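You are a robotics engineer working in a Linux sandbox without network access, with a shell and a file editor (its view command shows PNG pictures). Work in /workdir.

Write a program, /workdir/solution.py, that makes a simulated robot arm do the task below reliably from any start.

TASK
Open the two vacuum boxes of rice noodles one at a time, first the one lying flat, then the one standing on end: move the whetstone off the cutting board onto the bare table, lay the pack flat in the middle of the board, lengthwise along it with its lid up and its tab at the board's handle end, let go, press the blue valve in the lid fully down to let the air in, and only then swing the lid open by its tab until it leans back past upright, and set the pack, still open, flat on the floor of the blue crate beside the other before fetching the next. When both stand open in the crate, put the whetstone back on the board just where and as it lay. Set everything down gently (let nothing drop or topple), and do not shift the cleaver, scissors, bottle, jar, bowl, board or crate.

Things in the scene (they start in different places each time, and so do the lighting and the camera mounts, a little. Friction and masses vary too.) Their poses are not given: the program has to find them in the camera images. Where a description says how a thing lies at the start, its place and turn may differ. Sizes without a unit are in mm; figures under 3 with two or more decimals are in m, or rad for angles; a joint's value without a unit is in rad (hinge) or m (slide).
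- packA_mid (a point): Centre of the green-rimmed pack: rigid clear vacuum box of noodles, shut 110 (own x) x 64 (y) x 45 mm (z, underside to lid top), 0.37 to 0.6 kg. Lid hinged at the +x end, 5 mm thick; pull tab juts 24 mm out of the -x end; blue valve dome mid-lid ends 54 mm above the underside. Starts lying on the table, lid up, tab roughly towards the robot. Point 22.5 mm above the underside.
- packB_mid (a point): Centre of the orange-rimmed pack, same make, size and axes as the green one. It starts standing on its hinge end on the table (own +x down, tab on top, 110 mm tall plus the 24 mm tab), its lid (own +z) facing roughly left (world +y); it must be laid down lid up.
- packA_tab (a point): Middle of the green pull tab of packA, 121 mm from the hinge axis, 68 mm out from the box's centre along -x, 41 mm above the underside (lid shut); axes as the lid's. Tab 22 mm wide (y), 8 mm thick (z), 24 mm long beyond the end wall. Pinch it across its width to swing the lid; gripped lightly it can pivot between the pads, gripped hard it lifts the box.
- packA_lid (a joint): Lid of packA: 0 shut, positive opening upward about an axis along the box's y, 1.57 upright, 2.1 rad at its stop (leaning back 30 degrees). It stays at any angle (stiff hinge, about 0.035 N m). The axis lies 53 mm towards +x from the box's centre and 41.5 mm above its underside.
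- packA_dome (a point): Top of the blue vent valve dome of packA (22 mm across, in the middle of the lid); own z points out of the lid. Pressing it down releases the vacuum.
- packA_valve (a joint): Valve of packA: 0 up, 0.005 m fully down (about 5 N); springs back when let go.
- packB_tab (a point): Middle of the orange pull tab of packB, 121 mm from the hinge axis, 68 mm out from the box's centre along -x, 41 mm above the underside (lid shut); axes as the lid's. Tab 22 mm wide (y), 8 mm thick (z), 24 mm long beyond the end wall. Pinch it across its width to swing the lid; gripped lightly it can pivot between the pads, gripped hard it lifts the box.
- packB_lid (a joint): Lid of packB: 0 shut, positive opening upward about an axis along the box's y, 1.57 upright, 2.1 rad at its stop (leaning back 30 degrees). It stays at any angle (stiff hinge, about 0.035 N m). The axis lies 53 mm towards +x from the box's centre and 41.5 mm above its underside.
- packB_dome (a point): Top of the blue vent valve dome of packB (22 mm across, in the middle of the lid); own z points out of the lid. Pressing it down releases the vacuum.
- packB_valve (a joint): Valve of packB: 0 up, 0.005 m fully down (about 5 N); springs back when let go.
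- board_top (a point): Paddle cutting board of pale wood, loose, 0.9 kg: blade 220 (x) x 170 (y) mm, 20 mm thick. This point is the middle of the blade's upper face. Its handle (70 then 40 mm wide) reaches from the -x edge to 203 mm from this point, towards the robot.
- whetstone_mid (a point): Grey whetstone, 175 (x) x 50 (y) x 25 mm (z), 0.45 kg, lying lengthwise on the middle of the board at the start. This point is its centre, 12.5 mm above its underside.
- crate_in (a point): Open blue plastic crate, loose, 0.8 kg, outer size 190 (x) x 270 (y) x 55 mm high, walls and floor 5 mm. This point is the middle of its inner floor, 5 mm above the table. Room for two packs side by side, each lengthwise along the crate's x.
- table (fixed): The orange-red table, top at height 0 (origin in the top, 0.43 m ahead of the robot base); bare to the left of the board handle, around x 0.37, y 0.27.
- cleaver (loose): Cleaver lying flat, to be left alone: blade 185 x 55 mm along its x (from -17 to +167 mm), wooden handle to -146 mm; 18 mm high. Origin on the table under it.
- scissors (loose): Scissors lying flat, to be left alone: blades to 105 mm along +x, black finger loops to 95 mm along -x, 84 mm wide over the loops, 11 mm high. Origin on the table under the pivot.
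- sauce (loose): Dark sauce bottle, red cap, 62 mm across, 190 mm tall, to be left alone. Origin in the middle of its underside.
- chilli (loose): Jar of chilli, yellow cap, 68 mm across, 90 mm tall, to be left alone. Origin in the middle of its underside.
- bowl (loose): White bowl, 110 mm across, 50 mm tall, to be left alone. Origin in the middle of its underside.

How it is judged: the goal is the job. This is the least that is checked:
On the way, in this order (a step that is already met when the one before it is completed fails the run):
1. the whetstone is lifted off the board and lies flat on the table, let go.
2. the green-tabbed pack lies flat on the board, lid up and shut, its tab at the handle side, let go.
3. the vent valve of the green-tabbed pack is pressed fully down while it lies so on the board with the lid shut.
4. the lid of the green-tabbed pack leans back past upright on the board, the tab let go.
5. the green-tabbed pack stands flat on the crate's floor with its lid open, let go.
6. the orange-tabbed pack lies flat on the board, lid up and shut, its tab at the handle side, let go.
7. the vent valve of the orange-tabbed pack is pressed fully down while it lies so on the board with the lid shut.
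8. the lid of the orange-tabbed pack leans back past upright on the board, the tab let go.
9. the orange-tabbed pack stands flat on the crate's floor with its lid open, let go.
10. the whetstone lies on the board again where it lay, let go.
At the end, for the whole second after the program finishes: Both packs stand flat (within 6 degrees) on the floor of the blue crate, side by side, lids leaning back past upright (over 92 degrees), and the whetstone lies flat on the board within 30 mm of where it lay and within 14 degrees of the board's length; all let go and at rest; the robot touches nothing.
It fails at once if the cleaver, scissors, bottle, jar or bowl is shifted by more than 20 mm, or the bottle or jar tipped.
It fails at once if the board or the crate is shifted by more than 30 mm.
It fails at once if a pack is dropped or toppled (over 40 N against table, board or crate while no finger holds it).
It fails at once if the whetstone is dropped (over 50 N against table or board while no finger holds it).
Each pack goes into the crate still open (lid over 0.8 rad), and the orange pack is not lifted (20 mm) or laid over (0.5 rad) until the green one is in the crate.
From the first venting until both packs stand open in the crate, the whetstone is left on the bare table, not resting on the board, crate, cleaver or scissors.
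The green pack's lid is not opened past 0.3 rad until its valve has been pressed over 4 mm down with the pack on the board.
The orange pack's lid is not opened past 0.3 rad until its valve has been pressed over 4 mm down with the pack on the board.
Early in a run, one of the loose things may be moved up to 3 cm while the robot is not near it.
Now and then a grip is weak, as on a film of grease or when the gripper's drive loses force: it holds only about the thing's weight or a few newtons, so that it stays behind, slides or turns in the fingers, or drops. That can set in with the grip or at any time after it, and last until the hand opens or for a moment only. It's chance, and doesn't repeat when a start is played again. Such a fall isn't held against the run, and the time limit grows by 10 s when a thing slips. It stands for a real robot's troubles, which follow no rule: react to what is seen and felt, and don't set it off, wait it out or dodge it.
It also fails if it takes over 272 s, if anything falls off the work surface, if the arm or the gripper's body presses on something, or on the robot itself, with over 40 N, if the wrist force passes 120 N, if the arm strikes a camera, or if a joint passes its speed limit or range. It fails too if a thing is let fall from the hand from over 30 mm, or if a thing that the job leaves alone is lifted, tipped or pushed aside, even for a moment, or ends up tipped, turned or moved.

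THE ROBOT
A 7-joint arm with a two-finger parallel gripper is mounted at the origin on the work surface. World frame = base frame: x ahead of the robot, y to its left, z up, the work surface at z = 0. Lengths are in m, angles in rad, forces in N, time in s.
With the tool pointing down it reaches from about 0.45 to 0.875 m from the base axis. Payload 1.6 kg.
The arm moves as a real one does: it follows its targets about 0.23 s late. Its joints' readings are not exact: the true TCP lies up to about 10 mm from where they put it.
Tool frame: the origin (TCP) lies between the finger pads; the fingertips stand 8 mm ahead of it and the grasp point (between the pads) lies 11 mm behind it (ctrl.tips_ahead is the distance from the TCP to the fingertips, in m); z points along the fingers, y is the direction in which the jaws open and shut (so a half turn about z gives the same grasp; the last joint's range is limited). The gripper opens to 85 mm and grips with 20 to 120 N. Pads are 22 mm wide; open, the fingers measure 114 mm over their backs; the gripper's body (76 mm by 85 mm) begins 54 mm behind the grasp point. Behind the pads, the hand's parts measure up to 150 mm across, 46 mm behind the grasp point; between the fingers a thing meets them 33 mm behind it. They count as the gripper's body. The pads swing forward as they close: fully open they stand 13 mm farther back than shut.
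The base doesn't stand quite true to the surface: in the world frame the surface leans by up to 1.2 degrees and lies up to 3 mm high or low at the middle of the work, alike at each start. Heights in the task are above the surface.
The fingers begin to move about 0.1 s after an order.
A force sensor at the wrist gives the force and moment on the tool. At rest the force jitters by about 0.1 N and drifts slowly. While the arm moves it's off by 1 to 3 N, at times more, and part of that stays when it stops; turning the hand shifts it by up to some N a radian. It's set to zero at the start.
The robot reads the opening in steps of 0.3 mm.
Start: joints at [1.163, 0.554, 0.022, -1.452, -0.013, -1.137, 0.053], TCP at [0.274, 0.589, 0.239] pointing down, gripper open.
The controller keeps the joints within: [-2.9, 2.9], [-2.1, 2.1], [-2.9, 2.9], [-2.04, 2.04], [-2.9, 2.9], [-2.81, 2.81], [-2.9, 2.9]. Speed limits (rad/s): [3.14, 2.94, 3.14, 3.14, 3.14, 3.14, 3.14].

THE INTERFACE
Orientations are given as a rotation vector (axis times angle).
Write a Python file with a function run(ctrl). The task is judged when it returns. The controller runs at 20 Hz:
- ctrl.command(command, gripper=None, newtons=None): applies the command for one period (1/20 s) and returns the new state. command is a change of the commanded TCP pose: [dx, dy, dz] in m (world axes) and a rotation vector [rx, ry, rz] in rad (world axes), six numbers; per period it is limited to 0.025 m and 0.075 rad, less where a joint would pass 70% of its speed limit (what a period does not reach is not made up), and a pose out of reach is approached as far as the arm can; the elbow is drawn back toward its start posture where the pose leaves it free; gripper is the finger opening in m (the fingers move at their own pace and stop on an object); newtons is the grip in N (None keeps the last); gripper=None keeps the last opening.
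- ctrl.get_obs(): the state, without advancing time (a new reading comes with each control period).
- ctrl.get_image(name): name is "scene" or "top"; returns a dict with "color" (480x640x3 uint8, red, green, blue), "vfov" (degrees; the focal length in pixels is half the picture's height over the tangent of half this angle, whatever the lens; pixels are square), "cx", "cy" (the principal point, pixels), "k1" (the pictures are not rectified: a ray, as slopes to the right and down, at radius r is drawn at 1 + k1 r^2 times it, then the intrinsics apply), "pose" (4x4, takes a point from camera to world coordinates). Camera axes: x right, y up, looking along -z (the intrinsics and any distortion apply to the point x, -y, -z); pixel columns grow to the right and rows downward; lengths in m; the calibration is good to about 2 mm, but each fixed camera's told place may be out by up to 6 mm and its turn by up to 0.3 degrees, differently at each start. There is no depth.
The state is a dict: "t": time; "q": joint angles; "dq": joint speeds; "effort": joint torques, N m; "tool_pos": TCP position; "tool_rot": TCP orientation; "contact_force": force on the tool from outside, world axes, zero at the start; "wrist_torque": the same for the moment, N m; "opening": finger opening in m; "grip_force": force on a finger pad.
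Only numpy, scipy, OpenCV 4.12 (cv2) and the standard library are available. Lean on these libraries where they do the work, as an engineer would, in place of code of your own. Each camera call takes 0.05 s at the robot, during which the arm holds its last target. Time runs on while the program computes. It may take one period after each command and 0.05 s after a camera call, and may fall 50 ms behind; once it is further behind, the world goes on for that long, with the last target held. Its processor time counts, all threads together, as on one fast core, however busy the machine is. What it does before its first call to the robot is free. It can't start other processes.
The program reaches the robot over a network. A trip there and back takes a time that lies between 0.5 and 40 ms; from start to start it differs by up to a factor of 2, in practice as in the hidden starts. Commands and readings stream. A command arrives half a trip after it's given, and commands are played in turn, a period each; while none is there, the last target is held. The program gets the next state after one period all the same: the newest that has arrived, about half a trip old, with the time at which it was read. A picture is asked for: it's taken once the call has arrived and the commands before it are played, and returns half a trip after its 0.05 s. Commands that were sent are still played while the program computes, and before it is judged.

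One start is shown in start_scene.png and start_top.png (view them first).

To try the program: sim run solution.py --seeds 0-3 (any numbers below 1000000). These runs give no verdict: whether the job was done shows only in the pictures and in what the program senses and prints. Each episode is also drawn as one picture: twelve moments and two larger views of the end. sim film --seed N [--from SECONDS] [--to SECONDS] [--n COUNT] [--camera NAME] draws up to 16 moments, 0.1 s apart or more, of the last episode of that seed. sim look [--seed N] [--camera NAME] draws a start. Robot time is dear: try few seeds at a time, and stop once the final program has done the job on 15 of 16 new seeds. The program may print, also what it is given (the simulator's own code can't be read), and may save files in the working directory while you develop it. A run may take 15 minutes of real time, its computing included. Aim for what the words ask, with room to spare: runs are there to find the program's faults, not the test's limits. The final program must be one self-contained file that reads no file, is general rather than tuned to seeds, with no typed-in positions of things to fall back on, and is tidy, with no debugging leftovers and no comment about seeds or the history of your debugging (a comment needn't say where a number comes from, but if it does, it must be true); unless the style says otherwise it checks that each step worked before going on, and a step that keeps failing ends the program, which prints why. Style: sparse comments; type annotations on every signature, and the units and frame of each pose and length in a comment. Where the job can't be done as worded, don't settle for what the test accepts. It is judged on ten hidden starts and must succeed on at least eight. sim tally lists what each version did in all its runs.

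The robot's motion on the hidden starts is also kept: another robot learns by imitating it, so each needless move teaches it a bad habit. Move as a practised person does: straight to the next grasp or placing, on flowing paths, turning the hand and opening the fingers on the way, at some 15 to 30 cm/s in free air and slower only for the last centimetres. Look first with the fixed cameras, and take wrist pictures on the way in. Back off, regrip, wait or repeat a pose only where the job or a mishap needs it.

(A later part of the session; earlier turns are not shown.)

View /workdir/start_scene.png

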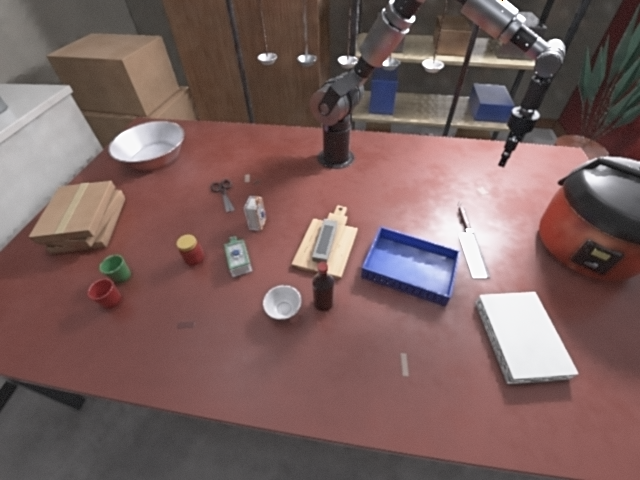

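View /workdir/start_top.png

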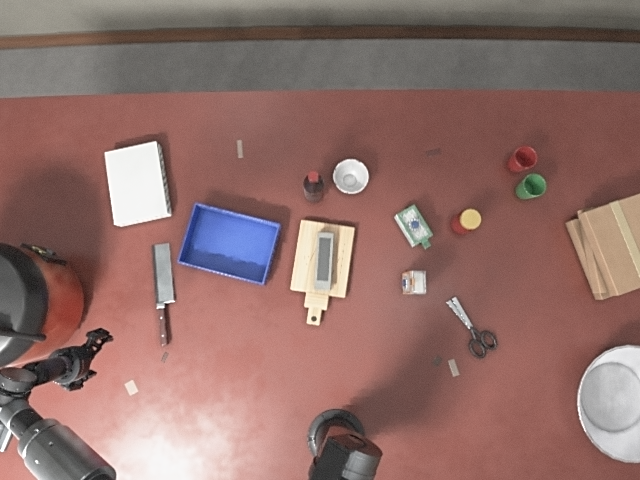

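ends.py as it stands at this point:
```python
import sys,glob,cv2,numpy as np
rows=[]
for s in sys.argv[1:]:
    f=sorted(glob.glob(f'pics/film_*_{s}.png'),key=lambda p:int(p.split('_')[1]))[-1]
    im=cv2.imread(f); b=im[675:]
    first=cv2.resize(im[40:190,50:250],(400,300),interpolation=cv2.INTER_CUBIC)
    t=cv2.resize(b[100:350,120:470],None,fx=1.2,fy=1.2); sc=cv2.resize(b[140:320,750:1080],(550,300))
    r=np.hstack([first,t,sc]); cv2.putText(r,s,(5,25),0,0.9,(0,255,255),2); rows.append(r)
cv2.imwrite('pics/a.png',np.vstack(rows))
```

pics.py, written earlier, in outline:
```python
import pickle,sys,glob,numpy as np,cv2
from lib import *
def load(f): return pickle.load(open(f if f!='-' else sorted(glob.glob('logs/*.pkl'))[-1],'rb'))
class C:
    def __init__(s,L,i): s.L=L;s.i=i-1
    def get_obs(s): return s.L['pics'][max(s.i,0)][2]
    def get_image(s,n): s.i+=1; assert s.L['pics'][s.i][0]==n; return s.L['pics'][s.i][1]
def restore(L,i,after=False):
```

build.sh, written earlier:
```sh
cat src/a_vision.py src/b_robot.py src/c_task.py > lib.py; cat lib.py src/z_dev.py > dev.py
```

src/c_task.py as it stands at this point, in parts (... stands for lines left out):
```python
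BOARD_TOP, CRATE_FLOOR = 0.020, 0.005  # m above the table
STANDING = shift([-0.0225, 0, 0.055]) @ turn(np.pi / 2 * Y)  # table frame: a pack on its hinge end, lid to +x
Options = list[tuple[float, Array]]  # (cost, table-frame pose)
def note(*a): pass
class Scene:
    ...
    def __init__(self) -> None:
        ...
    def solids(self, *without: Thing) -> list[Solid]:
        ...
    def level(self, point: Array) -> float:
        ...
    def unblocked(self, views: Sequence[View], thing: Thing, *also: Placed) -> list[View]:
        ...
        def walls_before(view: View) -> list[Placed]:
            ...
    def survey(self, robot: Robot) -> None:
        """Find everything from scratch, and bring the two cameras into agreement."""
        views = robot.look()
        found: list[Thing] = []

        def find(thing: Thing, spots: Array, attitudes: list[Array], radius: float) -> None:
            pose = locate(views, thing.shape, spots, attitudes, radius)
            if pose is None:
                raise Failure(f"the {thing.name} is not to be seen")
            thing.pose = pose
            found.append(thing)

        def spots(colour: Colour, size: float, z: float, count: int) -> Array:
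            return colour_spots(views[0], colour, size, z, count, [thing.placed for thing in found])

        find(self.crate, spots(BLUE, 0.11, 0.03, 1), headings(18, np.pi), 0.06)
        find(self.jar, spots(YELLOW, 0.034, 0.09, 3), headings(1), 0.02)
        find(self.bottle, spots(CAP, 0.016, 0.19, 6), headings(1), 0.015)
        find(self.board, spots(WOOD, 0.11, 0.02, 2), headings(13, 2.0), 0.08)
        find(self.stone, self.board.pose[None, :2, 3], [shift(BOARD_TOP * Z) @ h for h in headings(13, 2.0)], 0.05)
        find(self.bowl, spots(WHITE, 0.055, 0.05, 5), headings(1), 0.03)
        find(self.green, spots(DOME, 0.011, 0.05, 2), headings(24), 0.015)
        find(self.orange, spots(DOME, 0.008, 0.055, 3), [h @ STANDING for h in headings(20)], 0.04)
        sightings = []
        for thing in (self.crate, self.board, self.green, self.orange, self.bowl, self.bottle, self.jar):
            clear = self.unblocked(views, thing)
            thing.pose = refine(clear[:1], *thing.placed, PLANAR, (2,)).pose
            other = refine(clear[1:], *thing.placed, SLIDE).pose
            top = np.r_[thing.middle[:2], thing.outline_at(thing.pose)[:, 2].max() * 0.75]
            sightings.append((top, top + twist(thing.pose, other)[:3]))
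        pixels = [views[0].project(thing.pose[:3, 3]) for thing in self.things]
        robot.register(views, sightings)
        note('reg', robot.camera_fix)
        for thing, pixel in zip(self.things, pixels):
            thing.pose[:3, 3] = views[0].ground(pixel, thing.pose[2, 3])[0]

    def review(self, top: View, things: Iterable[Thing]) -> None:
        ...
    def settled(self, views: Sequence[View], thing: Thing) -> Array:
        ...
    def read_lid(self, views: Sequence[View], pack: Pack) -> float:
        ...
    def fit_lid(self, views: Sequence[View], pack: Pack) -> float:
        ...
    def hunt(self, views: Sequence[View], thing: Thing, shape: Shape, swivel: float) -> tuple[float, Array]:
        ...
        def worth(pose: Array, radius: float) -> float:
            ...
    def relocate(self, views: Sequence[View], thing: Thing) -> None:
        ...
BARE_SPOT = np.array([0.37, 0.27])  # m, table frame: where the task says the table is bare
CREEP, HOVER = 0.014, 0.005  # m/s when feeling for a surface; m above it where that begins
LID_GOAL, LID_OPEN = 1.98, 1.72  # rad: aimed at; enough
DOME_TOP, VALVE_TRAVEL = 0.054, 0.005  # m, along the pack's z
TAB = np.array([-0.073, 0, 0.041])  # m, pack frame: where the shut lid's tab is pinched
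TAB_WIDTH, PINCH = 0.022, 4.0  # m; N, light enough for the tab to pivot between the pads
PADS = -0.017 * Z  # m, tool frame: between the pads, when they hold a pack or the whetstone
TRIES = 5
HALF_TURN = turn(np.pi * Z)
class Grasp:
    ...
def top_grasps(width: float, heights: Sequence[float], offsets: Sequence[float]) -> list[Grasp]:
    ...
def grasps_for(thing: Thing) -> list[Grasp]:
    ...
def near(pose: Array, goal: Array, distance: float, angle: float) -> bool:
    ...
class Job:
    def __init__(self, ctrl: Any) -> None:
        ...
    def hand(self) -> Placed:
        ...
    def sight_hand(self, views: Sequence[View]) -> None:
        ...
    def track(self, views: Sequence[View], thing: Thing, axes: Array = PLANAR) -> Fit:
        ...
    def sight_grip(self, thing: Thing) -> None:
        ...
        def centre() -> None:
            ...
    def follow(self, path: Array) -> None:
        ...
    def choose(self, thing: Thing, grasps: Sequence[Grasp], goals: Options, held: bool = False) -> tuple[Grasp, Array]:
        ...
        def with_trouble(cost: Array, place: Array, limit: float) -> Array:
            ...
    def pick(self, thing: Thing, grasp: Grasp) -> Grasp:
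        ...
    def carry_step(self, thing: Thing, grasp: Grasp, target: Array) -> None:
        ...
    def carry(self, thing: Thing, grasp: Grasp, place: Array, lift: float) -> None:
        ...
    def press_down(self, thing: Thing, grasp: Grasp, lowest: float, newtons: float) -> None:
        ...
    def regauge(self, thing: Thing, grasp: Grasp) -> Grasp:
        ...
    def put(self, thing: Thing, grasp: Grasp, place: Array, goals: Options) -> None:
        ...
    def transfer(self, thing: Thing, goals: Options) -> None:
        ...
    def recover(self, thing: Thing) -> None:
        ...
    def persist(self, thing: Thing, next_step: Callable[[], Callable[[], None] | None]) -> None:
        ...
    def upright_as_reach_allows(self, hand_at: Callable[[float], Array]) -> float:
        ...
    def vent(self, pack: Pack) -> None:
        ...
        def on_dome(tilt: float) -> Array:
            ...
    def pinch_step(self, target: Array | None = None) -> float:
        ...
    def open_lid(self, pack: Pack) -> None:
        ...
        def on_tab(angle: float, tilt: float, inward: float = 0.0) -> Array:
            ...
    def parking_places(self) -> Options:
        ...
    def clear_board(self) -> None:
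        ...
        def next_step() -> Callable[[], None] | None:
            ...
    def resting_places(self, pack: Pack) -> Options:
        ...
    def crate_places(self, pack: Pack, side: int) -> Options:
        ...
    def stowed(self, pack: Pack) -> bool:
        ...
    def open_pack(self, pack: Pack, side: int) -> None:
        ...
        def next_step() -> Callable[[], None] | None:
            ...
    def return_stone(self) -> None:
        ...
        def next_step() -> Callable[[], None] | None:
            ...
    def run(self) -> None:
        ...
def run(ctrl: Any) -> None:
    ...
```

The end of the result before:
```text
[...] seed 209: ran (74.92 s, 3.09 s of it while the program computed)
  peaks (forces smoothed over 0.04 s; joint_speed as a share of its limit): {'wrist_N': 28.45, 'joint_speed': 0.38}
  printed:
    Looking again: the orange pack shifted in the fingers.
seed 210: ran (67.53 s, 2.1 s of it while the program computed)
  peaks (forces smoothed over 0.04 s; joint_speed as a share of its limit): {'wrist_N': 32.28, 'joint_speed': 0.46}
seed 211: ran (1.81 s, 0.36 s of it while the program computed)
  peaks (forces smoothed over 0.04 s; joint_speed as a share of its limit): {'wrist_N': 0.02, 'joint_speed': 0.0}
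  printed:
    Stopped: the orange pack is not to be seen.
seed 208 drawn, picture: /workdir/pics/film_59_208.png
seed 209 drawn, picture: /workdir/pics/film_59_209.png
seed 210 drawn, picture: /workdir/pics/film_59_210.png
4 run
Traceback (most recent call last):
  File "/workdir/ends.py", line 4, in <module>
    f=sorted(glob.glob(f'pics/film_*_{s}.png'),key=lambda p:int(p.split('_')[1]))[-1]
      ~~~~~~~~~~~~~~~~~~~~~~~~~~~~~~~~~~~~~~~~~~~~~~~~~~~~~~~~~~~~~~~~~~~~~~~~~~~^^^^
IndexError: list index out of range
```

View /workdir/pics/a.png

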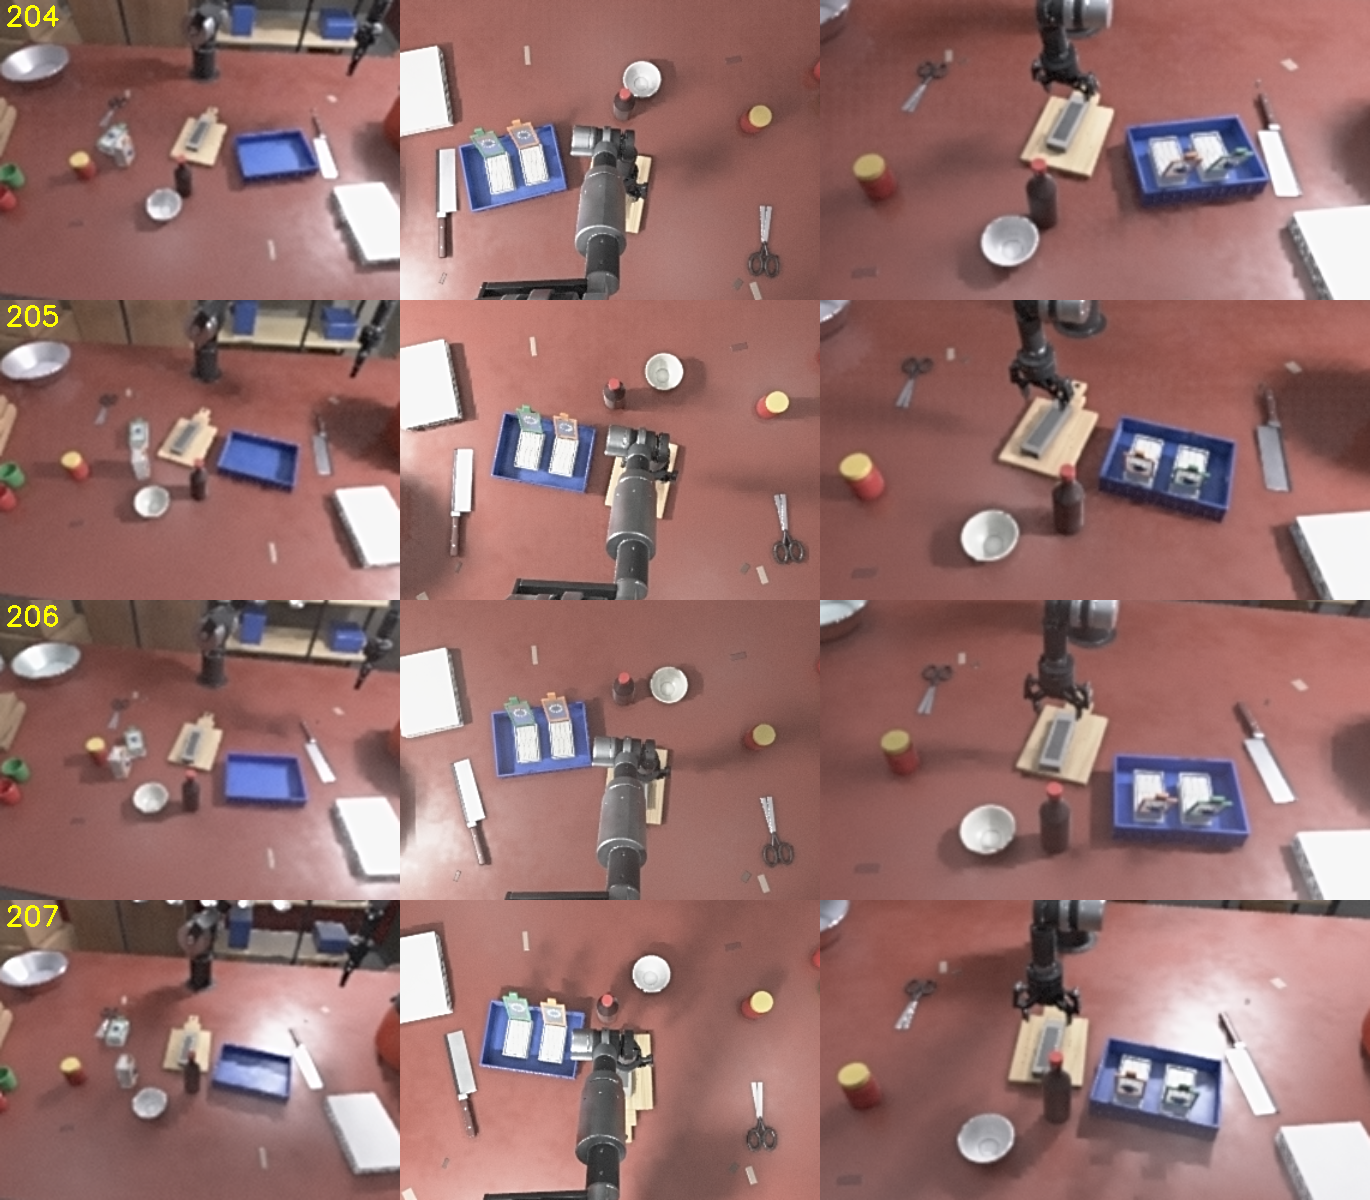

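```bash
cd /workdir && python3 ends.py 208 209 210; cp pics/a.png pics/b.png; cat probe.py; ls data | head -30; cat fake.py | head -50; sim look --seed 211 --camera top; sim tally | tail -1
```

View /workdir/pics/b.png

```text
import pickle, numpy as np
from scipy.spatial.transform import Rotation as Ro
def run(ctrl):
    L=[];I=[]
    o=ctrl.get_obs(); S={'p':o['tool_pos'].copy(),'R':Ro.from_rotvec(o['tool_rot'])}
    def step(p,R,g=None,n=None):
        o=ctrl.command(np.r_[p-S['p'],(R*S['R'].inv()).as_rotvec()],g,n); S['p']=p;S['R']=R
        L.append((o,p,R.as_rotvec())); return o
    def mv(p,R,T,g=None,w=12):
        p0,R0=S['p'],S['R']; p=np.array(p); d=(R*R0.inv()).as_rotvec(); n=int(T*20)
        for i in range(1,n+1):
            s=i/n; s=s*s*(3-2*s); step(p0+(p-p0)*s,Ro.from_rotvec(d*s)*R0,g)
        for i in range(w): o=step(p,R)
        print(np.round(p,3),np.round(o['tool_pos']-p,4),np.round((Ro.from_rotvec(o['tool_rot'])*R.inv()).as_rotvec(),3),o['q'].round(2),o['contact_force'].round(1))
    def pic(): I.append((ctrl.get_obs(),{n:ctrl.get_image(n) for n in('top','scene')}))
    D=Ro.from_euler('x',np.pi)
    print(S['R'].as_matrix().round(2))
    def touch(p):
        p=np.array(p)
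        for i in range(200):
            p=p-[0,0,.0005]; o=step(p,S['R'])
            if o['contact_force'][2]>8: break
        for i in range(10): o=step(p,S['R'])
        print('touch',p,o['tool_pos'],o['contact_force'])
    mv([.42,.27,.03],D,2.5); pic(); touch(S['p'])
    mv([.42,.27,.03],D,.6,0.0,20); pic(); touch(S['p'])
    mv([.42,.27,.2],D,1,0.085)
    mv([.57,0,.12],D,2); pic()
    mv([.57,0,.12],Ro.from_euler('y',-.5)*D,1); pic()
    mv([.57,0,.12],Ro.from_euler('y',-.9)*D,1); pic()
    mv([.6,-.25,.2],D,2); pic()
    mv([.6,-.25,.2],Ro.from_euler('x',-.8)*Ro.from_euler('z',np.pi/2)*D,2.5); pic()
    mv([.6,0,.3],Ro.from_euler('y',.7)*D,3); pic()
    pickle.dump((L,I),open('/workdir/data/kin.pkl','wb'))
F.pkl
kin.pkl
seed0.pkl
seed1.pkl
seed10.pkl
seed11.pkl
seed12.pkl
seed13.pkl
seed14.pkl
seed15.pkl
seed2.pkl
seed3.pkl
seed4.pkl
seed5.pkl
seed6.pkl
seed7.pkl
seed8.pkl
seed9.pkl
# offline dry run: ideal arm, still pictures, to catch code and planning errors without robot time
import pickle,sys,time,numpy as np,lib,ik
from lib import *
np.set_printoptions(precision=3, suppress=True, linewidth=200)
Job.sight_grip=lambda s,t:None; Job.sight_hand=lambda s,v:None; Job.track=lambda s,v,t,a=None:Fit(t.pose,0,0); Scene.review=lambda *a:None
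r0=lib.route
def rt(*a):
    t=time.time();p=r0(*a);t=time.time()-t
    if t>.08 or overreach(p).max()>.013: print('   route %.2fs'%t,len(p),'zmax %.3f'%p[:,2,3].max(),'over %.3f'%overreach(p).max())
    return p
lib.route=rt
c0=Job.choose
def ch(*a,**k):
    t=time.time();r=c0(*a,**k);t=time.time()-t
    if t>.08: print('   choose %.2fs'%t,a[1].name)
    return r
Job.choose=ch
for s in map(int,sys.argv[1:]):
    o,d,_=pickle.load(open('data/seed%d.pkl'%s,'rb'))
    class C:
        def __init__(s): s.o=dict(o); s.n=0; s.k=0; s.Q=[ik.Q0]; s.e=0
        def get_obs(s): return s.o
        def get_image(s,n): return d[n]
        def command(s,c,g,n):
            s.n+=1; s.o=dict(s.o); s.o['tool_pos']=s.o['tool_pos']+c[:3]; s.o['tool_rot']=(Rotation.from_rotvec(c[3:])*Rotation.from_rotvec(s.o['tool_rot'])).as_rotvec()
            s.o['opening']={.03:.05,.044:.064}.get(round(g,5),g); s.o['grip_force']=3.
            q,e=ik.ik(s.Q[-1],shift(s.o['tool_pos'])@turn(s.o['tool_rot']),.1,np.array([0,1,1,1,0,0,0]));s.Q.append(q);s.e=max(s.e,np.abs(e).max())
            cr=abs(c[2]+.0007)<2e-7; pr=abs(c[2]+.0006)<2e-7
            s.k=s.k+1 if cr or pr else 0
            s.o['contact_force']=np.array([0,0,9.*(s.k>7) if cr else 2*(s.k>6)+8*(s.k>14)]); return s.o
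    out=[]
    lib.note=lambda *a: out.append('%s c%.2f t%.2f y%.1f'%(a[1][:3],a[2],a[4],a[6])) if a[0]=='choose' else out.append('R%s %.3f'%(a[1],a[2])) if a[0]=='route' and (a[2]>0 or max(a[1])>.06) else None
    c=C();t=time.time();run(c);print('seed',s,c.n/20,'%.1f'%(time.time()-t),' | '.join(o for o in out ),np.abs(c.Q).max(0)[3:].round(2),(np.abs(np.diff(c.Q,axis=0)).max()*20).round(2),'%.4f'%c.e)
picture: /workdir/pics/look_2.png
version 17, solution.py as it stands: 12 runs, on seeds 200-211; peak wrist force 34 N, highest fall 0 mm, largest shift of a thing to be left alone 5 mm
```

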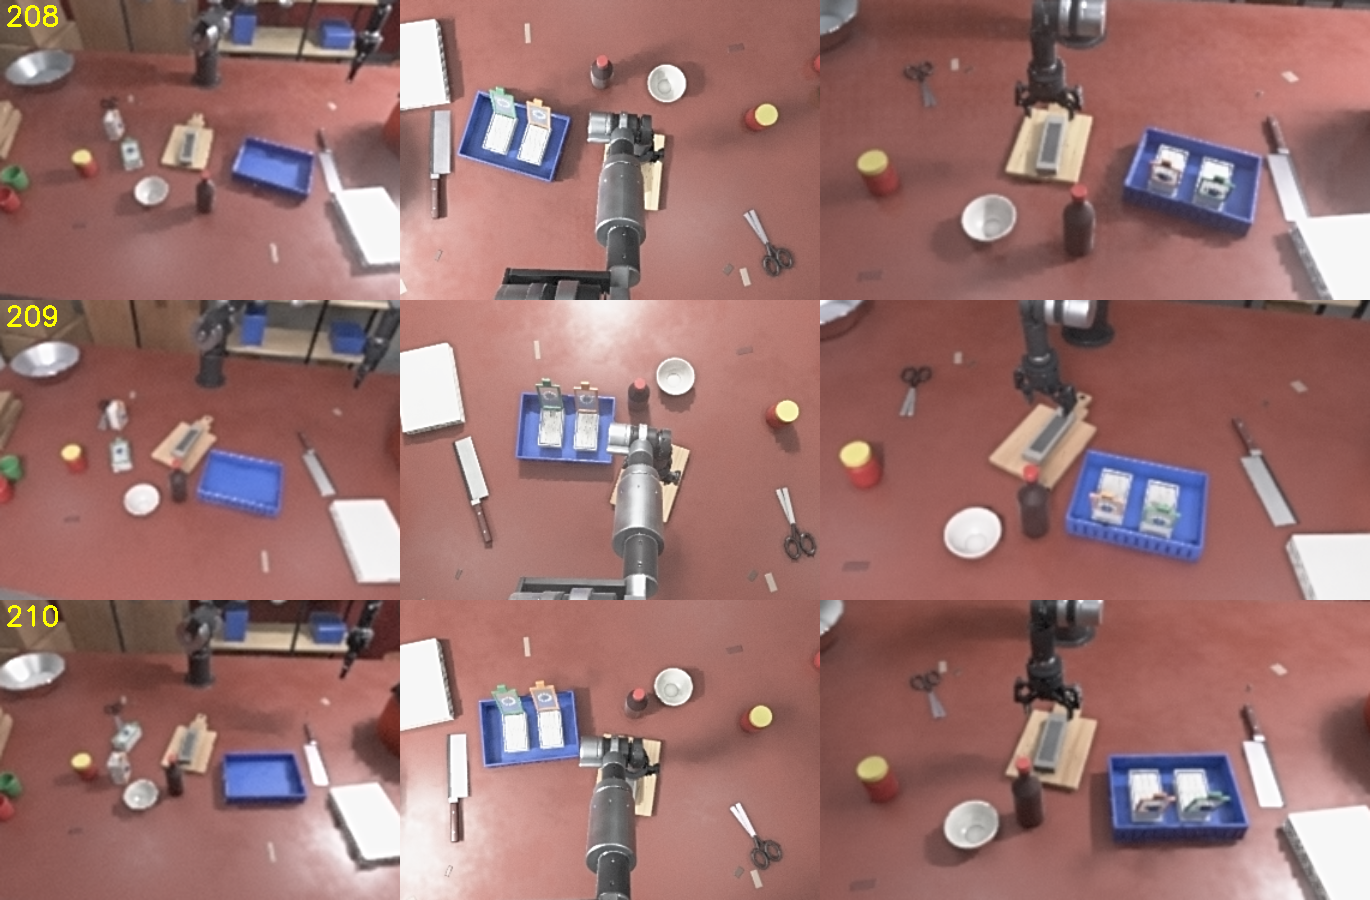

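```bash
cd /workdir && cat > snap.py <<'EOF'
import pickle,os,time
def run(ctrl):
    o=ctrl.get_obs(); d={n:ctrl.get_image(n) for n in('top','scene')}
    f='/workdir/data/snap_%d_%d.pkl'%(time.time(),os.getpid()); pickle.dump((o,d,None),open(f,'wb')); print(f)
EOF
cat > snap.sh <<'EOF'
sim run snap.py --seeds $1 | awk '/^seed [0-9]+: ran/{s=$2; sub(":","",s)} /snap_/{print "mv",$1,"data/seed" s ".pkl"}' | sh
EOF
sh snap.sh 211; ls data | grep -E 'snap|211'
```

View /workdir/pics/look_2.png

```text
seed211.pkl
```

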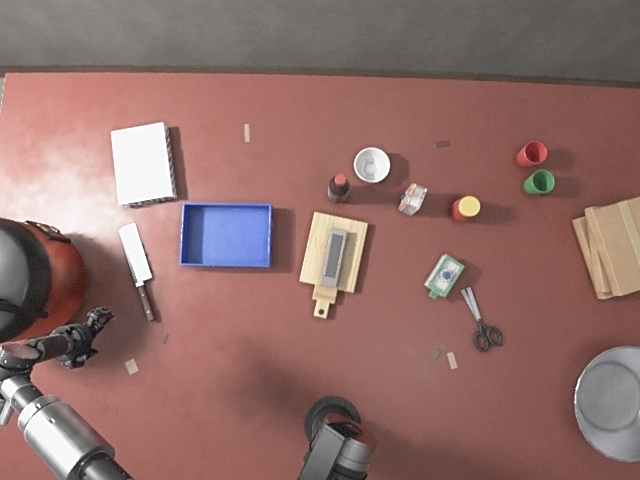

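```bash
cd /workdir && sh snap.sh 300-311; sh snap.sh 312-323; cat > sv.py <<'EOF'
import pickle,sys,time,glob,numpy as np,cv2,lib
from lib import *
from pics import draw
np.set_printoptions(precision=3, suppress=True, linewidth=200)
class C:
    def __init__(s,f): s.o,s.d,_=pickle.load(open(f,'rb'))
    def get_obs(s): return s.o
    def get_image(s,n): return s.d[n]
seeds=sorted(int(f[9:-4]) for f in glob.glob('data/seed*.pkl'))
if __name__=='__main__':
  T=[]
  for s in seeds:
    j=Job(C(f'data/seed{s}.pkl'));t=time.process_time()
    try: j.scene.survey(j.robot)
    except Failure as e: print(s,e); continue
    t=time.process_time()-t;V=j.robot.look();sc=j.scene
    print(s,'%.2fs'%t,np.array([score(V,*th.placed) for th in sc.things]).round(2),sc.orange.middle[:2],'%.2f'%np.arctan2(*sc.orange.pose[1::-1,2]))
    im=np.hstack([draw(v,[sc.orange.placed],sc.orange.middle,2,28) for v in V]);cv2.putText(im,str(s),(2,12),0,.45,(255,255,255));T.append(im)
  T+=[0*T[0]]*(-len(T)%6)
  cv2.imwrite('pics/a.png',np.vstack([np.hstack(T[i:i+6]) for i in range(0,len(T),6)])[...,::-1])
EOF
OMP_NUM_THREADS=1 python3 sv.py
```

```text
0 0.67s [1.14 0.95 1.44 1.   0.53 0.84 0.37 1.73] [ 0.455 -0.233] 1.43
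1 0.65s [1.09 1.15 1.49 0.99 0.71 0.82 0.36 1.79] [ 0.608 -0.246] 1.52
2 0.61s [1.07 1.19 1.58 1.03 0.6  0.9  0.25 1.67] [ 0.428 -0.227] 1.61
3 0.59s [1.05 0.99 1.48 1.04 0.71 0.9  0.43 1.69] [ 0.549 -0.328] 1.96
4 0.57s [0.96 0.95 1.42 0.9  0.6  0.98 0.4  1.74] [ 0.619 -0.216] 1.42
5 0.59s [1.15 1.04 1.49 1.1  0.66 1.09 0.34 1.75] [ 0.504 -0.22 ] 1.90
6 0.56s [0.69 0.99 1.27 0.88 0.46 0.79 0.21 1.64] [ 0.531 -0.289] 1.89
7 0.60s [1.03 1.09 1.54 1.02 0.56 0.95 0.49 1.78] [ 0.462 -0.262] 1.64
8 0.59s [1.01 1.13 1.44 1.01 0.61 1.07 0.41 1.75] [ 0.456 -0.231] 1.33
9 0.58s [0.87 1.15 1.25 1.03 0.7  1.02 0.2  1.77] [ 0.49  -0.296] 1.81
10 0.55s [1.06 1.09 1.47 0.93 0.56 0.98 0.22 1.73] [ 0.668 -0.23 ] 1.85
11 0.57s [1.02 1.1  1.5  0.98 0.67 0.97 0.19 1.77] [ 0.597 -0.283] 1.63
12 0.56s [1.18 1.1  1.53 1.   0.7  1.   0.22 1.8 ] [ 0.695 -0.167] 1.63
13 0.57s [0.95 1.13 1.43 0.94 0.62 0.92 0.33 1.79] [ 0.687 -0.202] 1.48
14 0.57s [1.01 1.1  1.43 0.99 0.59 1.01 0.36 1.78] [ 0.689 -0.178] 1.56
15 0.57s [0.81 1.08 1.4  1.01 0.64 0.99 0.24 1.74] [ 0.687 -0.204] 1.93
211 the orange pack is not to be seen
300 0.56s [0.92 1.16 1.45 0.95 0.47 0.7  0.33 1.76] [ 0.448 -0.285] 1.40
301 0.58s [0.99 0.97 1.5  0.91 0.57 0.97 0.34 1.73] [ 0.441 -0.296] 1.37
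302 0.62s [0.99 1.16 1.52 0.92 0.49 0.96 0.56 1.66] [ 0.695 -0.195] 1.43
303 0.61s [1.15 0.98 1.48 1.02 0.57 0.92 0.43 1.74] [ 0.476 -0.325] 1.78
304 0.61s [0.98 0.96 1.45 0.9  0.58 0.76 0.29 1.74] [ 0.663 -0.253] 1.41
305 0.57s [1.19 1.18 1.55 1.01 0.71 1.1  0.22 1.72] [ 0.441 -0.301] 1.32
306 0.53s [1.07 1.14 1.46 0.98 0.55 0.79 0.44 1.73] [ 0.681 -0.194] 1.46
307 0.59s [0.89 0.97 1.47 0.85 0.52 0.76 0.28 1.72] [ 0.587 -0.223] 1.88
308 0.60s [0.96 1.12 1.53 1.07 0.66 1.02 0.3  1.7 ] [ 0.511 -0.231] 1.97
309 0.58s [1.14 1.11 1.51 1.08 0.67 1.08 0.33 1.72] [ 0.472 -0.323] 1.39
310 0.55s [1.02 0.96 1.33 0.89 0.65 0.96 0.27 1.76] [ 0.666 -0.244] 1.39
311 0.60s [0.68 1.19 1.48 0.9  0.52 0.62 0.45 1.75] [ 0.603 -0.199] 1.76
312 0.61s [1.12 1.02 1.53 0.98 0.61 0.79 0.23 1.8 ] [ 0.677 -0.196] 1.48
313 0.59s [0.97 1.03 1.32 1.07 0.63 0.49 0.3  1.79] [ 0.423 -0.262] 1.61
314 0.63s [0.9  1.22 1.47 1.02 0.6  0.91 0.37 1.77] [ 0.445 -0.219] 1.84
315 0.64s [1.22 1.05 1.53 1.02 0.56 0.91 0.31 1.66] [ 0.426 -0.279] 1.84
316 0.64s [1.18 1.19 1.39 0.85 0.56 1.07 0.61 1.75] [ 0.671 -0.243] 1.77
317 0.63s [1.2  0.93 1.32 0.9  0.46 0.98 0.31 1.67] [ 0.505 -0.328] 1.36
318 0.65s [0.85 1.07 1.41 0.99 0.6  0.79 0.23 1.77] [ 0.412 -0.318] 1.79
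319 0.62s [1.01 0.97 1.42 1.03 0.67 1.02 0.21 1.77] [ 0.636 -0.249] 1.52
320 0.65s [0.96 1.16 1.58 1.03 0.68 1.03 0.38 1.74] [ 0.611 -0.207] 1.80
321 0.68s [1.09 1.06 1.41 0.99 0.4  0.91 0.5  1.7 ] [ 0.434 -0.221] 1.94
322 0.63s [0.99 1.03 1.37 1.03 0.61 1.01 0.17 1.78] [ 0.675 -0.204] 1.74
323 0.67s [1.03 0.96 1.43 0.96 0.6  0.79 0.21 1.7 ] [ 0.671 -0.235] 1.34
```

```bash
cd /workdir && python3 - <<'EOF'
f='src/c_task.py';s=open(f).read()
a="""        find(self.orange, spots(DOME, 0.008, 0.055, 3), [h @ STANDING for h in headings(20)], 0.04)
"""
b="""        cues = np.vstack([spots(DOME, 0.008, 0.055, 2), spots(WHITE, 0.025, 0.08, 3)])
        find(self.orange, cues, [h @ STANDING for h in headings(20)], 0.04)
"""
assert a in s
open(f,'w').write(s.replace(a,b))
EOF
sh build.sh; cat > sv2.py <<'EOF'
from sv import *
cs=lib.colour_spots;R=[]
def spy(*a):
    r=cs(*a);R.append(r);return r
lib.colour_spots=spy
for s in seeds:
    R.clear();j=Job(C(f'data/seed{s}.pkl'));j.scene.survey(j.robot);sc=j.scene
    out=[]
    for r,th in zip(R,(sc.crate,sc.jar,sc.bottle,sc.board,sc.bowl,sc.green,sc.orange,sc.orange)):
        d=np.linalg.norm(r-th.middle[:2],axis=1) if th is not sc.crate else np.linalg.norm(r-th.pose[:2,3],axis=1)
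        out.append('%d/%d:%3.0f'%(d.argmin(),len(d),d.min()*1e3) if len(d) else '  none ')
    print('%3d'%s,'  '.join(out))
EOF
export OMP_NUM_THREADS=1; echo "    crate jar bottle board bowl green dome white"; python3 sv2.py; python3 sv.py | awk '{print $1,$2,$7}' | tr '\n' ';'
```

View /workdir/pics/a.png

```text
    crate jar bottle board bowl green dome white
  0 0/1: 12  0/3:  4  0/6:  5  0/2: 30  0/5:  1  0/2:  4  0/1: 27  0/3:  4
  1 0/1: 16  0/3:  8  1/6:  8  0/2: 46  0/5:  1  0/2:  6  0/1: 29  1/3: 11
  2 0/1: 30  0/3: 10  0/6:  8  0/1: 35  0/5:  7  0/2:  6  0/1: 22  0/3: 20
  3 0/1: 34  0/3:  9  0/6:  6  0/2: 29  0/5:  6  0/2:  4  0/1: 22  0/3: 18
  4 0/1: 33  0/3:  6  0/6:  5  0/2: 39  0/5:  8  0/2:  1  0/1: 26  0/3:  8
  5 0/1: 28  0/3:  1  0/6:  3  0/2: 12  0/5:  9  0/2:  2  0/1: 26  0/3: 10
  6 0/1: 25  0/3:  7  0/6:  1  0/2: 36  0/5:  7  0/2:  2  0/1: 25  2/3: 11
  7 0/1: 30  0/3:  8  0/6:  3  0/2: 49  0/5:  3  0/2:  3  0/1: 24  0/3:  8
  8 0/1: 29  0/3:  4  0/6:  3  0/2: 35  0/5:  9  0/2:  2  0/1: 24  0/3: 14
  9 0/1: 43  0/3:  2  0/6:  9  0/2: 27  0/5: 11  0/2:  6  0/1: 22  1/3: 14
 10 0/1: 38  0/3:  5  0/6:  8  0/1: 42  0/5:  7  0/2:  4  0/1: 24  0/3: 12
 11 0/1: 31  0/3:  6  0/6:  2  0/2: 25  0/5:  7  0/2:  2  0/1: 27  0/3:  7
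 12 0/1: 17  0/3:  5  0/6:  1  0/2: 27  0/5:  3  0/2:  2  0/1: 25  0/3:  8
 13 0/1: 50  0/3:  9  0/6:  2  0/2: 12  0/5: 11  0/2:  5  0/1: 28  0/3:  9
 14 0/1: 51  0/3:  7  0/6:  2  0/2: 43  0/5:  2  0/2:  1  0/1: 24  0/3:  8
 15 0/1: 48  0/3:  8  0/6:  2  0/2: 42  0/5:  4  0/2:  2  0/1: 24  0/3:  9
211 0/1: 35  0/3:  3  0/6:  7  0/1:  9  0/4:  9  0/1:  3    none   0/3:  9
300 0/1: 32  0/3:  5  0/6:  3  0/2: 52  0/5:  3  0/2:  2  0/1: 23  0/3: 13
301 0/1: 41  0/3:  8  0/6: 10  0/1: 36  0/4:  5  0/2:  8  0/1: 20  0/3: 22
302 0/1: 27  0/3:  1  0/6:  6  0/2: 12  0/5: 13  0/2:  5  0/1: 22  0/3: 14
303 0/1: 26  0/3:  3  0/6:  3  0/2: 45  0/5:  5  0/2:  2  0/1: 26  1/3: 15
304 0/1: 24  0/3:  7  0/6:  5  0/2: 19  0/5:  6  0/2:  5  0/1: 30  0/3:  6
305 0/1: 23  0/3:  2  0/6:  2  0/1: 17  0/5:  6  0/2:  1  0/1: 27  0/3: 11
306 0/1: 27  0/3:  7  0/6:  1  0/1: 47  0/5:  7  0/1:  4  0/1: 30  0/3:  5
307 0/1: 36  0/3:  4  0/6:  3  0/2: 23  0/5:  5  0/2:  0  0/1: 25  0/3: 13
308 0/1: 41  0/3:  8  0/6:  2  0/2: 22  0/5:  4  0/2:  4  0/1: 26  0/3: 12
309 0/1: 37  0/3:  5  0/6:  7  0/2: 21  0/5:  7  0/2:  6  0/1: 22  1/3: 14
310 0/1: 18  0/3:  6  0/6:  7  0/2: 32  0/5:  3  0/1:  9  0/1: 31  0/3:  3
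311 0/1: 63  0/3:  3  0/6:  4  0/2: 20  0/5:  7  0/2:  2  0/1: 26  0/3: 15
312 0/1: 21  0/3:  9  0/6:  4  0/1: 50  0/5:  4  0/2:  4  0/1: 24  0/3: 11
313 0/1: 33  0/3: 10  0/6:  3  0/1: 39  0/5:  7  0/2:  5  0/1: 28  0/3: 11
314 0/1: 54  0/3:  4  0/6:  5  0/2: 15  0/5:  4  0/2:  1  0/1: 26  0/3: 15
315 0/1: 31  0/3:  3  0/6:  8  0/2: 47  0/5:  7  0/2:  6  0/1: 21  0/3: 20
316 0/1: 11  0/3:  7  0/6:  2  0/2: 13  0/5:  7  0/2:  3  0/1: 28  0/3:  7
317 0/1: 22  0/3:  6  0/6:  2  0/1: 32  0/5:  4  0/2:  1  0/1: 26  1/3: 13
318 0/1: 51  0/3:  4  0/6:  5  0/2: 49  0/5:  5  0/2:  4  0/1: 25  0/3: 14
319 0/1: 37  0/3:  5  0/6:  2  0/1: 29  0/5:  3  0/2:  1  0/1: 29  0/3:  8
320 0/1: 45  0/3:  6  0/6:  2  0/2: 35  0/5:  5  0/2:  2  0/1: 25  0/3: 10
321 0/1: 15  0/3: 10  0/6:  3  0/2: 46  0/5:  3  0/2:  4  0/1: 28  0/3:  2
322 0/1: 40  0/3:  4  0/6:  3  0/2: 39  0/5:  3  0/2:  0  0/1: 25  0/3: 10
323 0/1: 45  0/3:  8  0/6:  7  0/2: 25  0/5: 10  0/2:  3  0/1: 22  0/3: 15
0 0.70s 0.53;1 0.66s 0.71;2 0.64s 0.6;3 0.70s 0.71;4 0.65s 0.6;5 0.68s 0.66;6 0.65s 0.46;7 0.68s 0.56;8 0.66s 0.61;9 0.66s 0.7;10 0.65s 0.56;11 0.67s 0.67;12 0.66s 0.7;13 0.67s 0.62;14 0.67s 0.59;15 0.66s 0.64;211 0.57s 0.58;300 0.66s 0.47;301 0.63s 0.57;302 0.70s 0.49;303 0.70s 0.57;304 0.72s 0.58;305 0.67s 0.71;306 0.64s 0.55;307 0.67s 0.52;308 0.70s 0.66;309 0.65s 0.67;310 0.64s 0.65;311 0.66s 0.52;312 0.64s 0.61;313 0.63s 0.63;314 0.67s 0.6;315 0.64s 0.56;316 0.70s 0.56;317 0.67s 0.46;318 0.68s 0.6;319 0.66s 0.67;320 0.67s 0.68;321 0.66s 0.4;322 0.66s 0.61;323 0.66s 0.6;
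```

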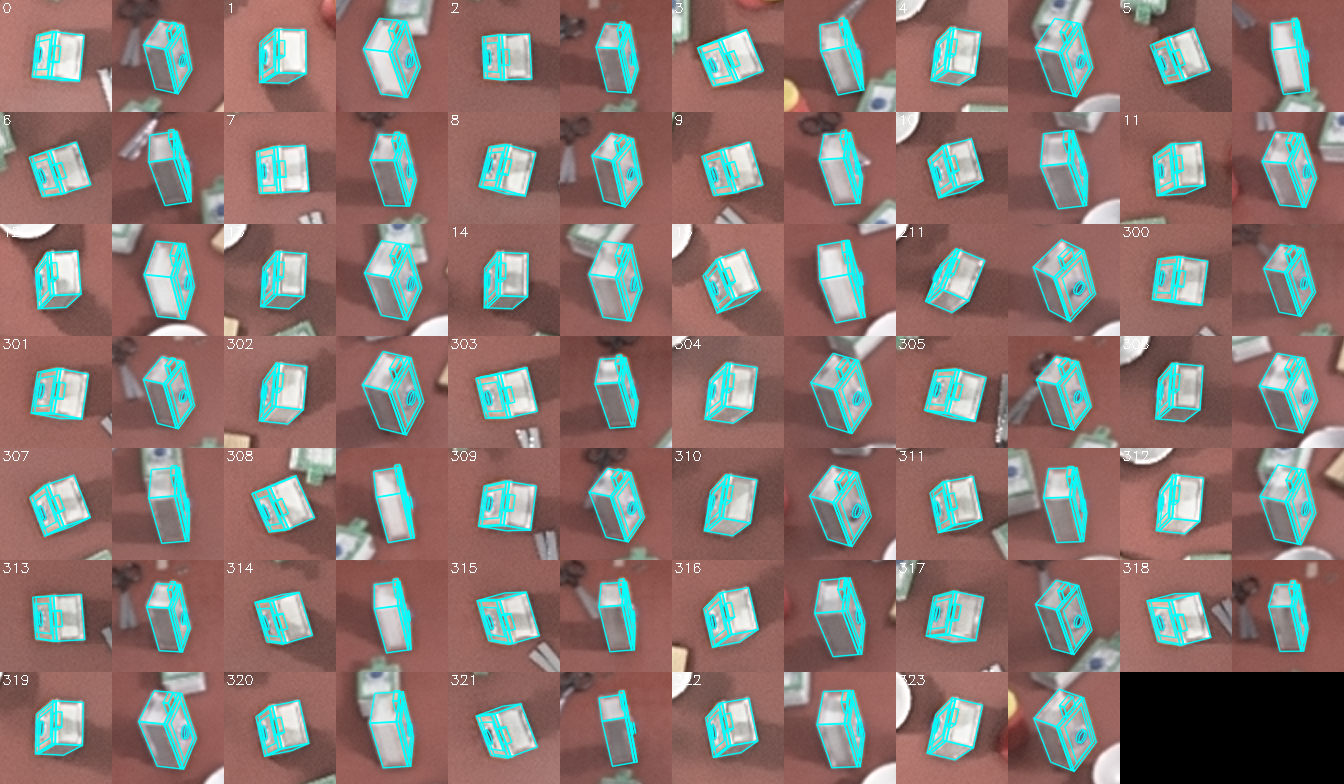

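```bash
cd /workdir && sed -i 's/headings(18, np.pi), 0.06)/headings(18, np.pi), 0.09)/; s/spots(WHITE, 0.025, 0.08, 3)/spots(WHITE, 0.025, 0.08, 4)/' src/c_task.py && sh build.sh && export OMP_NUM_THREADS=1 && python3 sv.py | cut -c1-22 | tr '\n' ';'; echo; python3 fake.py 211 $(seq 300 323) 2>&1 | cut -c1-230; sim run dev.py --seeds 209,211
```

```text
0 0.75s [1.14 0.95 1.4;1 0.73s [1.09 1.15 1.4;2 0.69s [1.07 1.19 1.5;3 0.72s [1.05 0.99 1.4;4 0.75s [0.96 0.95 1.4;5 0.78s [1.15 1.04 1.4;6 0.78s [0.69 0.99 1.2;7 0.82s [1.03 1.09 1.5;8 0.75s [1.01 1.13 1.4;9 0.78s [0.87 1.15 1.2;10 0.74s [1.06 1.09 1.;11 0.79s [1.02 1.1  1.;12 0.82s [1.18 1.1  1.;13 0.80s [0.95 1.13 1.;14 0.79s [1.01 1.1  1.;15 0.77s [0.81 1.08 1.;211 0.66s [1.01 1.06 1;300 0.77s [0.92 1.16 1;301 0.76s [0.99 0.97 1;302 0.80s [0.99 1.16 1;303 0.79s [1.15 0.98 1;304 0.79s [0.98 0.96 1;305 0.78s [1.19 1.18 1;306 0.75s [1.07 1.14 1;307 0.82s [0.89 0.97 1;308 0.79s [0.96 1.12 1;309 0.81s [1.14 1.11 1;310 0.75s [1.02 0.96 1;311 0.81s [0.68 1.19 1;312 0.75s [1.12 1.02 1;313 0.78s [0.97 1.03 1;314 0.78s [0.9  1.22 1;315 0.76s [1.22 1.05 1;316 0.78s [1.18 1.19 1;317 0.75s [1.2  0.93 1;318 0.79s [0.85 1.07 1;319 0.77s [1.01 0.97 1;320 0.79s [0.96 1.16 1;321 0.82s [1.09 1.06 1;322 0.78s [0.99 1.03 1;323 0.81s [1.03 0.96 1;
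   route 0.13s 77 zmax 0.159 over 0.000
seed 211 53.2 2.1 whe c0.32 t0.24 y0.0 | gre c0.15 t-0.00 y-0.2 | gre c0.12 t-0.00 y0.0 | ora c1.67 t-0.88 y1.3 | ora c0.60 t-0.00 y-0.2 | ora c0.20 t-0.00 y0.0 | whe c0.21 t0.24 y-0.2 [2.02 1.03 1.33 2.63] 1.47 0.0000
seed 300 52.3 2.1 whe c0.24 t0.16 y-0.3 | gre c0.05 t-0.00 y-0.2 | gre c0.10 t-0.00 y-0.1 | ora c1.69 t-0.95 y1.2 | ora c0.56 t-0.00 y-0.2 | ora c0.18 t-0.00 y-0.1 | whe c0.14 t0.16 y-0.2 [2.04 1.13 1.14 2.71] 1.55 0.0000
seed 301 51.7 2.0 whe c0.09 t0.08 y0.0 | gre c0.03 t-0.00 y0.1 | gre c0.07 t-0.00 y0.2 | ora c1.59 t-0.80 y1.2 | ora c0.44 t-0.00 y0.1 | ora c0.15 t-0.00 y0.2 | whe c0.05 t0.08 y-0.0 [2.04 1.05 1.14 2.6 ] 1.58 0.0000
seed 302 51.55 2.1 whe c0.14 t0.08 y0.0 | gre c0.26 t-0.00 y-0.2 | gre c0.07 t-0.00 y-0.2 | ora c1.58 t-0.80 y1.0 | ora c0.48 t-0.00 y-0.2 | ora c0.15 t-0.00 y-0.2 | whe c0.09 t0.08 y-0.1 [2.04 1.14 1.34 2.57] 1.72 0.0000
seed 303 51.95 2.2 whe c0.15 t0.16 y-0.3 | gre c0.00 t-0.00 y-0.3 | gre c0.30 t-0.00 y0.3 | ora c1.87 t-1.18 y1.4 | ora c0.68 t-0.00 y-0.3 | ora c0.38 t-0.00 y0.3 | whe c0.11 t0.16 y-0.3 [2.04 1.05 1.29 2.76] 1.24 0.0000
seed 304 51.15 2.2 whe c0.16 t0.16 y-0.3 | gre c0.09 t-0.00 y-0.2 | gre c0.06 t-0.00 y-0.2 | ora c1.61 t-0.80 y1.2 | ora c0.56 t-0.00 y-0.2 | ora c0.14 t-0.00 y-0.2 | whe c0.11 t0.16 y-0.3 [2.02 1.05 1.19 2.59] 1.6 0.0000
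seed 305 51.75 2.1 whe c0.19 t0.16 y-0.3 | gre c0.00 t-0.00 y-0.2 | gre c0.06 t-0.00 y-0.1 | ora c1.61 t-0.80 y1.2 | ora c0.56 t-0.00 y-0.2 | ora c0.14 t-0.00 y-0.1 | whe c0.14 t0.16 y-0.2 [2.04 1.02 1.14 2.59] 1.52 0.0000
seed 306 52.35 2.0 whe c0.13 t0.08 y0.0 | gre c0.26 t0.08 y0.0 | gre c0.17 t0.08 y-0.2 | ora c1.56 t-0.80 y1.1 | ora c0.49 t0.08 y0.0 | ora c0.25 t0.08 y-0.2 | whe c0.08 t0.08 y-0.1 [2.03 1.06 1.3  2.59] 1.63 0.0000
seed 307 50.75 2.0 whe c0.11 t0.08 y0.3 | gre c0.09 t-0.00 y0.2 | gre c0.09 t-0.00 y0.3 | ora c1.58 t-0.80 y1.3 | ora c0.44 t-0.00 y0.2 | ora c0.18 t-0.00 y0.3 | whe c0.07 t0.08 y0.3 [2.04 1.52 1.14 2.57] 1.65 0.0000
   route 0.14s 52 zmax 0.114 over 0.000
seed 308 52.7 2.2 whe c0.09 t0.08 y0.0 | gre c0.22 t-0.00 y-0.1 | R(0.07, 0.0, 0.06) 0.000 | gre c0.07 t-0.00 y0.0 | ora c1.89 t-1.25 y1.5 | ora c0.64 t-0.00 y-0.1 | ora c0.15 t-0.00 y0.0 | whe c0.05 t0.08 y-0.0 [2.04 1.   1.4  2.
seed 309 51.6 2.0 whe c0.11 t0.08 y0.0 | gre c0.11 t0.08 y0.0 | gre c0.12 t0.08 y0.1 | ora c1.57 t-0.80 y1.2 | ora c0.53 t0.08 y0.0 | ora c0.19 t0.08 y0.1 | whe c0.06 t0.08 y-0.0 [2.04 1.19 1.14 2.6 ] 1.64 0.0000
seed 310 51.4 2.1 whe c0.19 t0.24 y0.0 | gre c0.02 t-0.00 y-0.0 | gre c0.09 t-0.00 y-0.1 | ora c1.63 t-0.88 y1.3 | ora c0.52 t-0.00 y-0.0 | ora c0.17 t-0.00 y-0.1 | whe c0.15 t0.24 y0.0 [2.02 1.13 1.14 2.66] 1.64 0.0000
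seed 311 49.85 2.1 whe c0.11 t0.16 y0.0 | gre c0.19 t0.08 y0.1 | gre c0.10 t0.08 y0.2 | ora c1.60 t-0.80 y1.4 | ora c0.57 t0.08 y0.1 | ora c0.18 t0.08 y0.2 | whe c0.11 t0.16 y0.0 [2.04 1.26 1.14 2.59] 1.55 0.0000
   route 0.15s 72 zmax 0.138 over 0.000
seed 312 52.7 2.3 whe c0.15 t0.16 y-0.3 | gre c0.16 t-0.00 y-0.4 | gre c0.19 t-0.00 y0.0 | ora c1.64 t-0.80 y1.1 | ora c0.60 t-0.00 y-0.4 | ora c0.27 t-0.00 y0.0 | whe c0.11 t0.16 y-0.3 [2.03 1.05 1.14 2.6 ] 1.56 0.0000
seed 313 52.5 2.0 whe c0.19 t0.24 y0.0 | gre c0.09 t-0.00 y-0.0 | gre c0.09 t-0.00 y0.1 | ora c2.04 t-1.55 y1.7 | ora c0.68 t-0.00 y-0.0 | ora c0.17 t-0.00 y0.1 | whe c0.15 t0.24 y-0.0 [2.04 0.95 1.72 2.73] 1.74 0.0000
seed 314 52.0 2.1 whe c0.12 t0.08 y0.0 | gre c0.15 t-0.00 y-0.0 | gre c0.11 t-0.00 y-0.2 | ora c2.05 t-1.55 y1.7 | ora c0.68 t-0.00 y-0.0 | ora c0.19 t-0.00 y-0.2 | whe c0.08 t0.08 y-0.1 [2.04 1.   1.7  2.72] 2.04 0.0000
seed 315 52.4 2.0 whe c0.12 t0.08 y0.0 | gre c0.20 t-0.00 y-0.1 | gre c0.10 t-0.00 y0.0 | ora c2.01 t-1.47 y1.6 | ora c0.68 t-0.00 y-0.1 | ora c0.18 t-0.00 y0.0 | whe c0.08 t0.08 y-0.1 [2.04 0.99 1.61 2.76] 1.93 0.0000
seed 316 52.9 2.1 whe c0.37 t0.32 y0.0 | gre c0.26 t-0.00 y-0.2 | gre c0.13 t-0.00 y0.1 | ora c1.62 t-0.80 y1.0 | ora c0.48 t-0.00 y-0.2 | ora c0.22 t-0.00 y0.1 | whe c0.23 t0.32 y-0.1 [2.02 1.22 1.14 2.57] 1.65 0.0000
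seed 317 51.75 2.0 whe c0.10 t0.08 y0.0 | gre c0.13 t-0.00 y0.0 | gre c0.10 t-0.00 y-0.1 | ora c1.55 t-0.80 y1.1 | ora c0.44 t-0.00 y0.0 | ora c0.18 t-0.00 y-0.1 | whe c0.06 t0.08 y-0.0 [2.04 1.12 1.14 2.59] 1.62 0.0000
seed 318 52.7 2.0 whe c0.23 t0.24 y0.0 | gre c0.14 t-0.00 y0.1 | gre c0.04 t-0.00 y0.1 | ora c1.97 t-1.47 y1.6 | ora c0.60 t-0.00 y0.1 | ora c0.13 t-0.00 y0.1 | whe c0.18 t0.24 y0.1 [2.04 0.98 1.63 2.74] 1.81 0.0000
seed 319 51.55 2.0 whe c0.15 t0.08 y0.0 | gre c0.20 t-0.00 y-0.2 | gre c0.14 t-0.00 y0.1 | ora c1.62 t-0.80 y1.2 | ora c0.56 t-0.00 y-0.2 | ora c0.22 t-0.00 y0.1 | whe c0.10 t0.08 y-0.1 [2.02 1.06 1.14 2.6 ] 1.62 0.0000
seed 320 50.8 2.1 whe c0.20 t0.24 y0.0 | gre c0.15 t-0.00 y-0.0 | gre c0.04 t-0.00 y-0.0 | ora c1.63 t-0.80 y1.4 | ora c0.56 t-0.00 y-0.0 | ora c0.13 t-0.00 y-0.0 | whe c0.16 t0.24 y0.0 [2.02 1.32 1.14 2.57] 1.57 0.0000
   route 0.01s 75 zmax 0.132 over 0.015
seed 321 52.05 2.0 whe c0.11 t0.16 y0.0 | gre c0.01 t-0.00 y0.0 | gre c0.12 t-0.00 y-0.1 | ora c2.64 t-1.55 y1.6 | ora c0.64 t-0.00 y0.0 | ora c0.20 t-0.00 y-0.1 | whe c0.11 t0.16 y-0.0 [2.04 1.   1.7  2.76] 2.31 0.0000
seed 322 51.65 2.1 whe c0.15 t0.16 y0.0 | gre c0.19 t-0.00 y-0.2 | gre c0.12 t-0.00 y0.0 | ora c1.63 t-0.80 y1.2 | ora c0.56 t-0.00 y-0.2 | ora c0.20 t-0.00 y0.0 | whe c0.14 t0.16 y-0.1 [2.02 1.15 1.14 2.59] 1.58 0.0000
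seed 323 51.45 2.2 whe c0.12 t0.08 y0.0 | gre c0.14 t-0.00 y-0.0 | gre c0.12 t-0.00 y0.2 | ora c1.65 t-0.88 y1.4 | ora c0.56 t-0.00 y-0.0 | ora c0.21 t-0.00 y0.2 | whe c0.07 t0.08 y0.1 [2.03 1.03 1.17 2.63] 1.47 0.0000
seed 209: ran (70.54 s, 2.55 s of it while the program computed)
  peaks (forces smoothed over 0.04 s; joint_speed as a share of its limit): {'wrist_N': 29.7, 'joint_speed': 0.38}
  printed:
    log /workdir/logs/1799234607_29843.pkl t 69.15
seed 211: ran (69.89 s, 2.03 s of it while the program computed)
  peaks (forces smoothed over 0.04 s; joint_speed as a share of its limit): {'wrist_N': 30.81, 'joint_speed': 0.44}
  printed:
    log /workdir/logs/1799234607_29844.pkl t 68.5667
seed 209 drawn, picture: /workdir/pics/film_86_209.png
seed 211 drawn, picture: /workdir/pics/film_86_211.png
2 run
```

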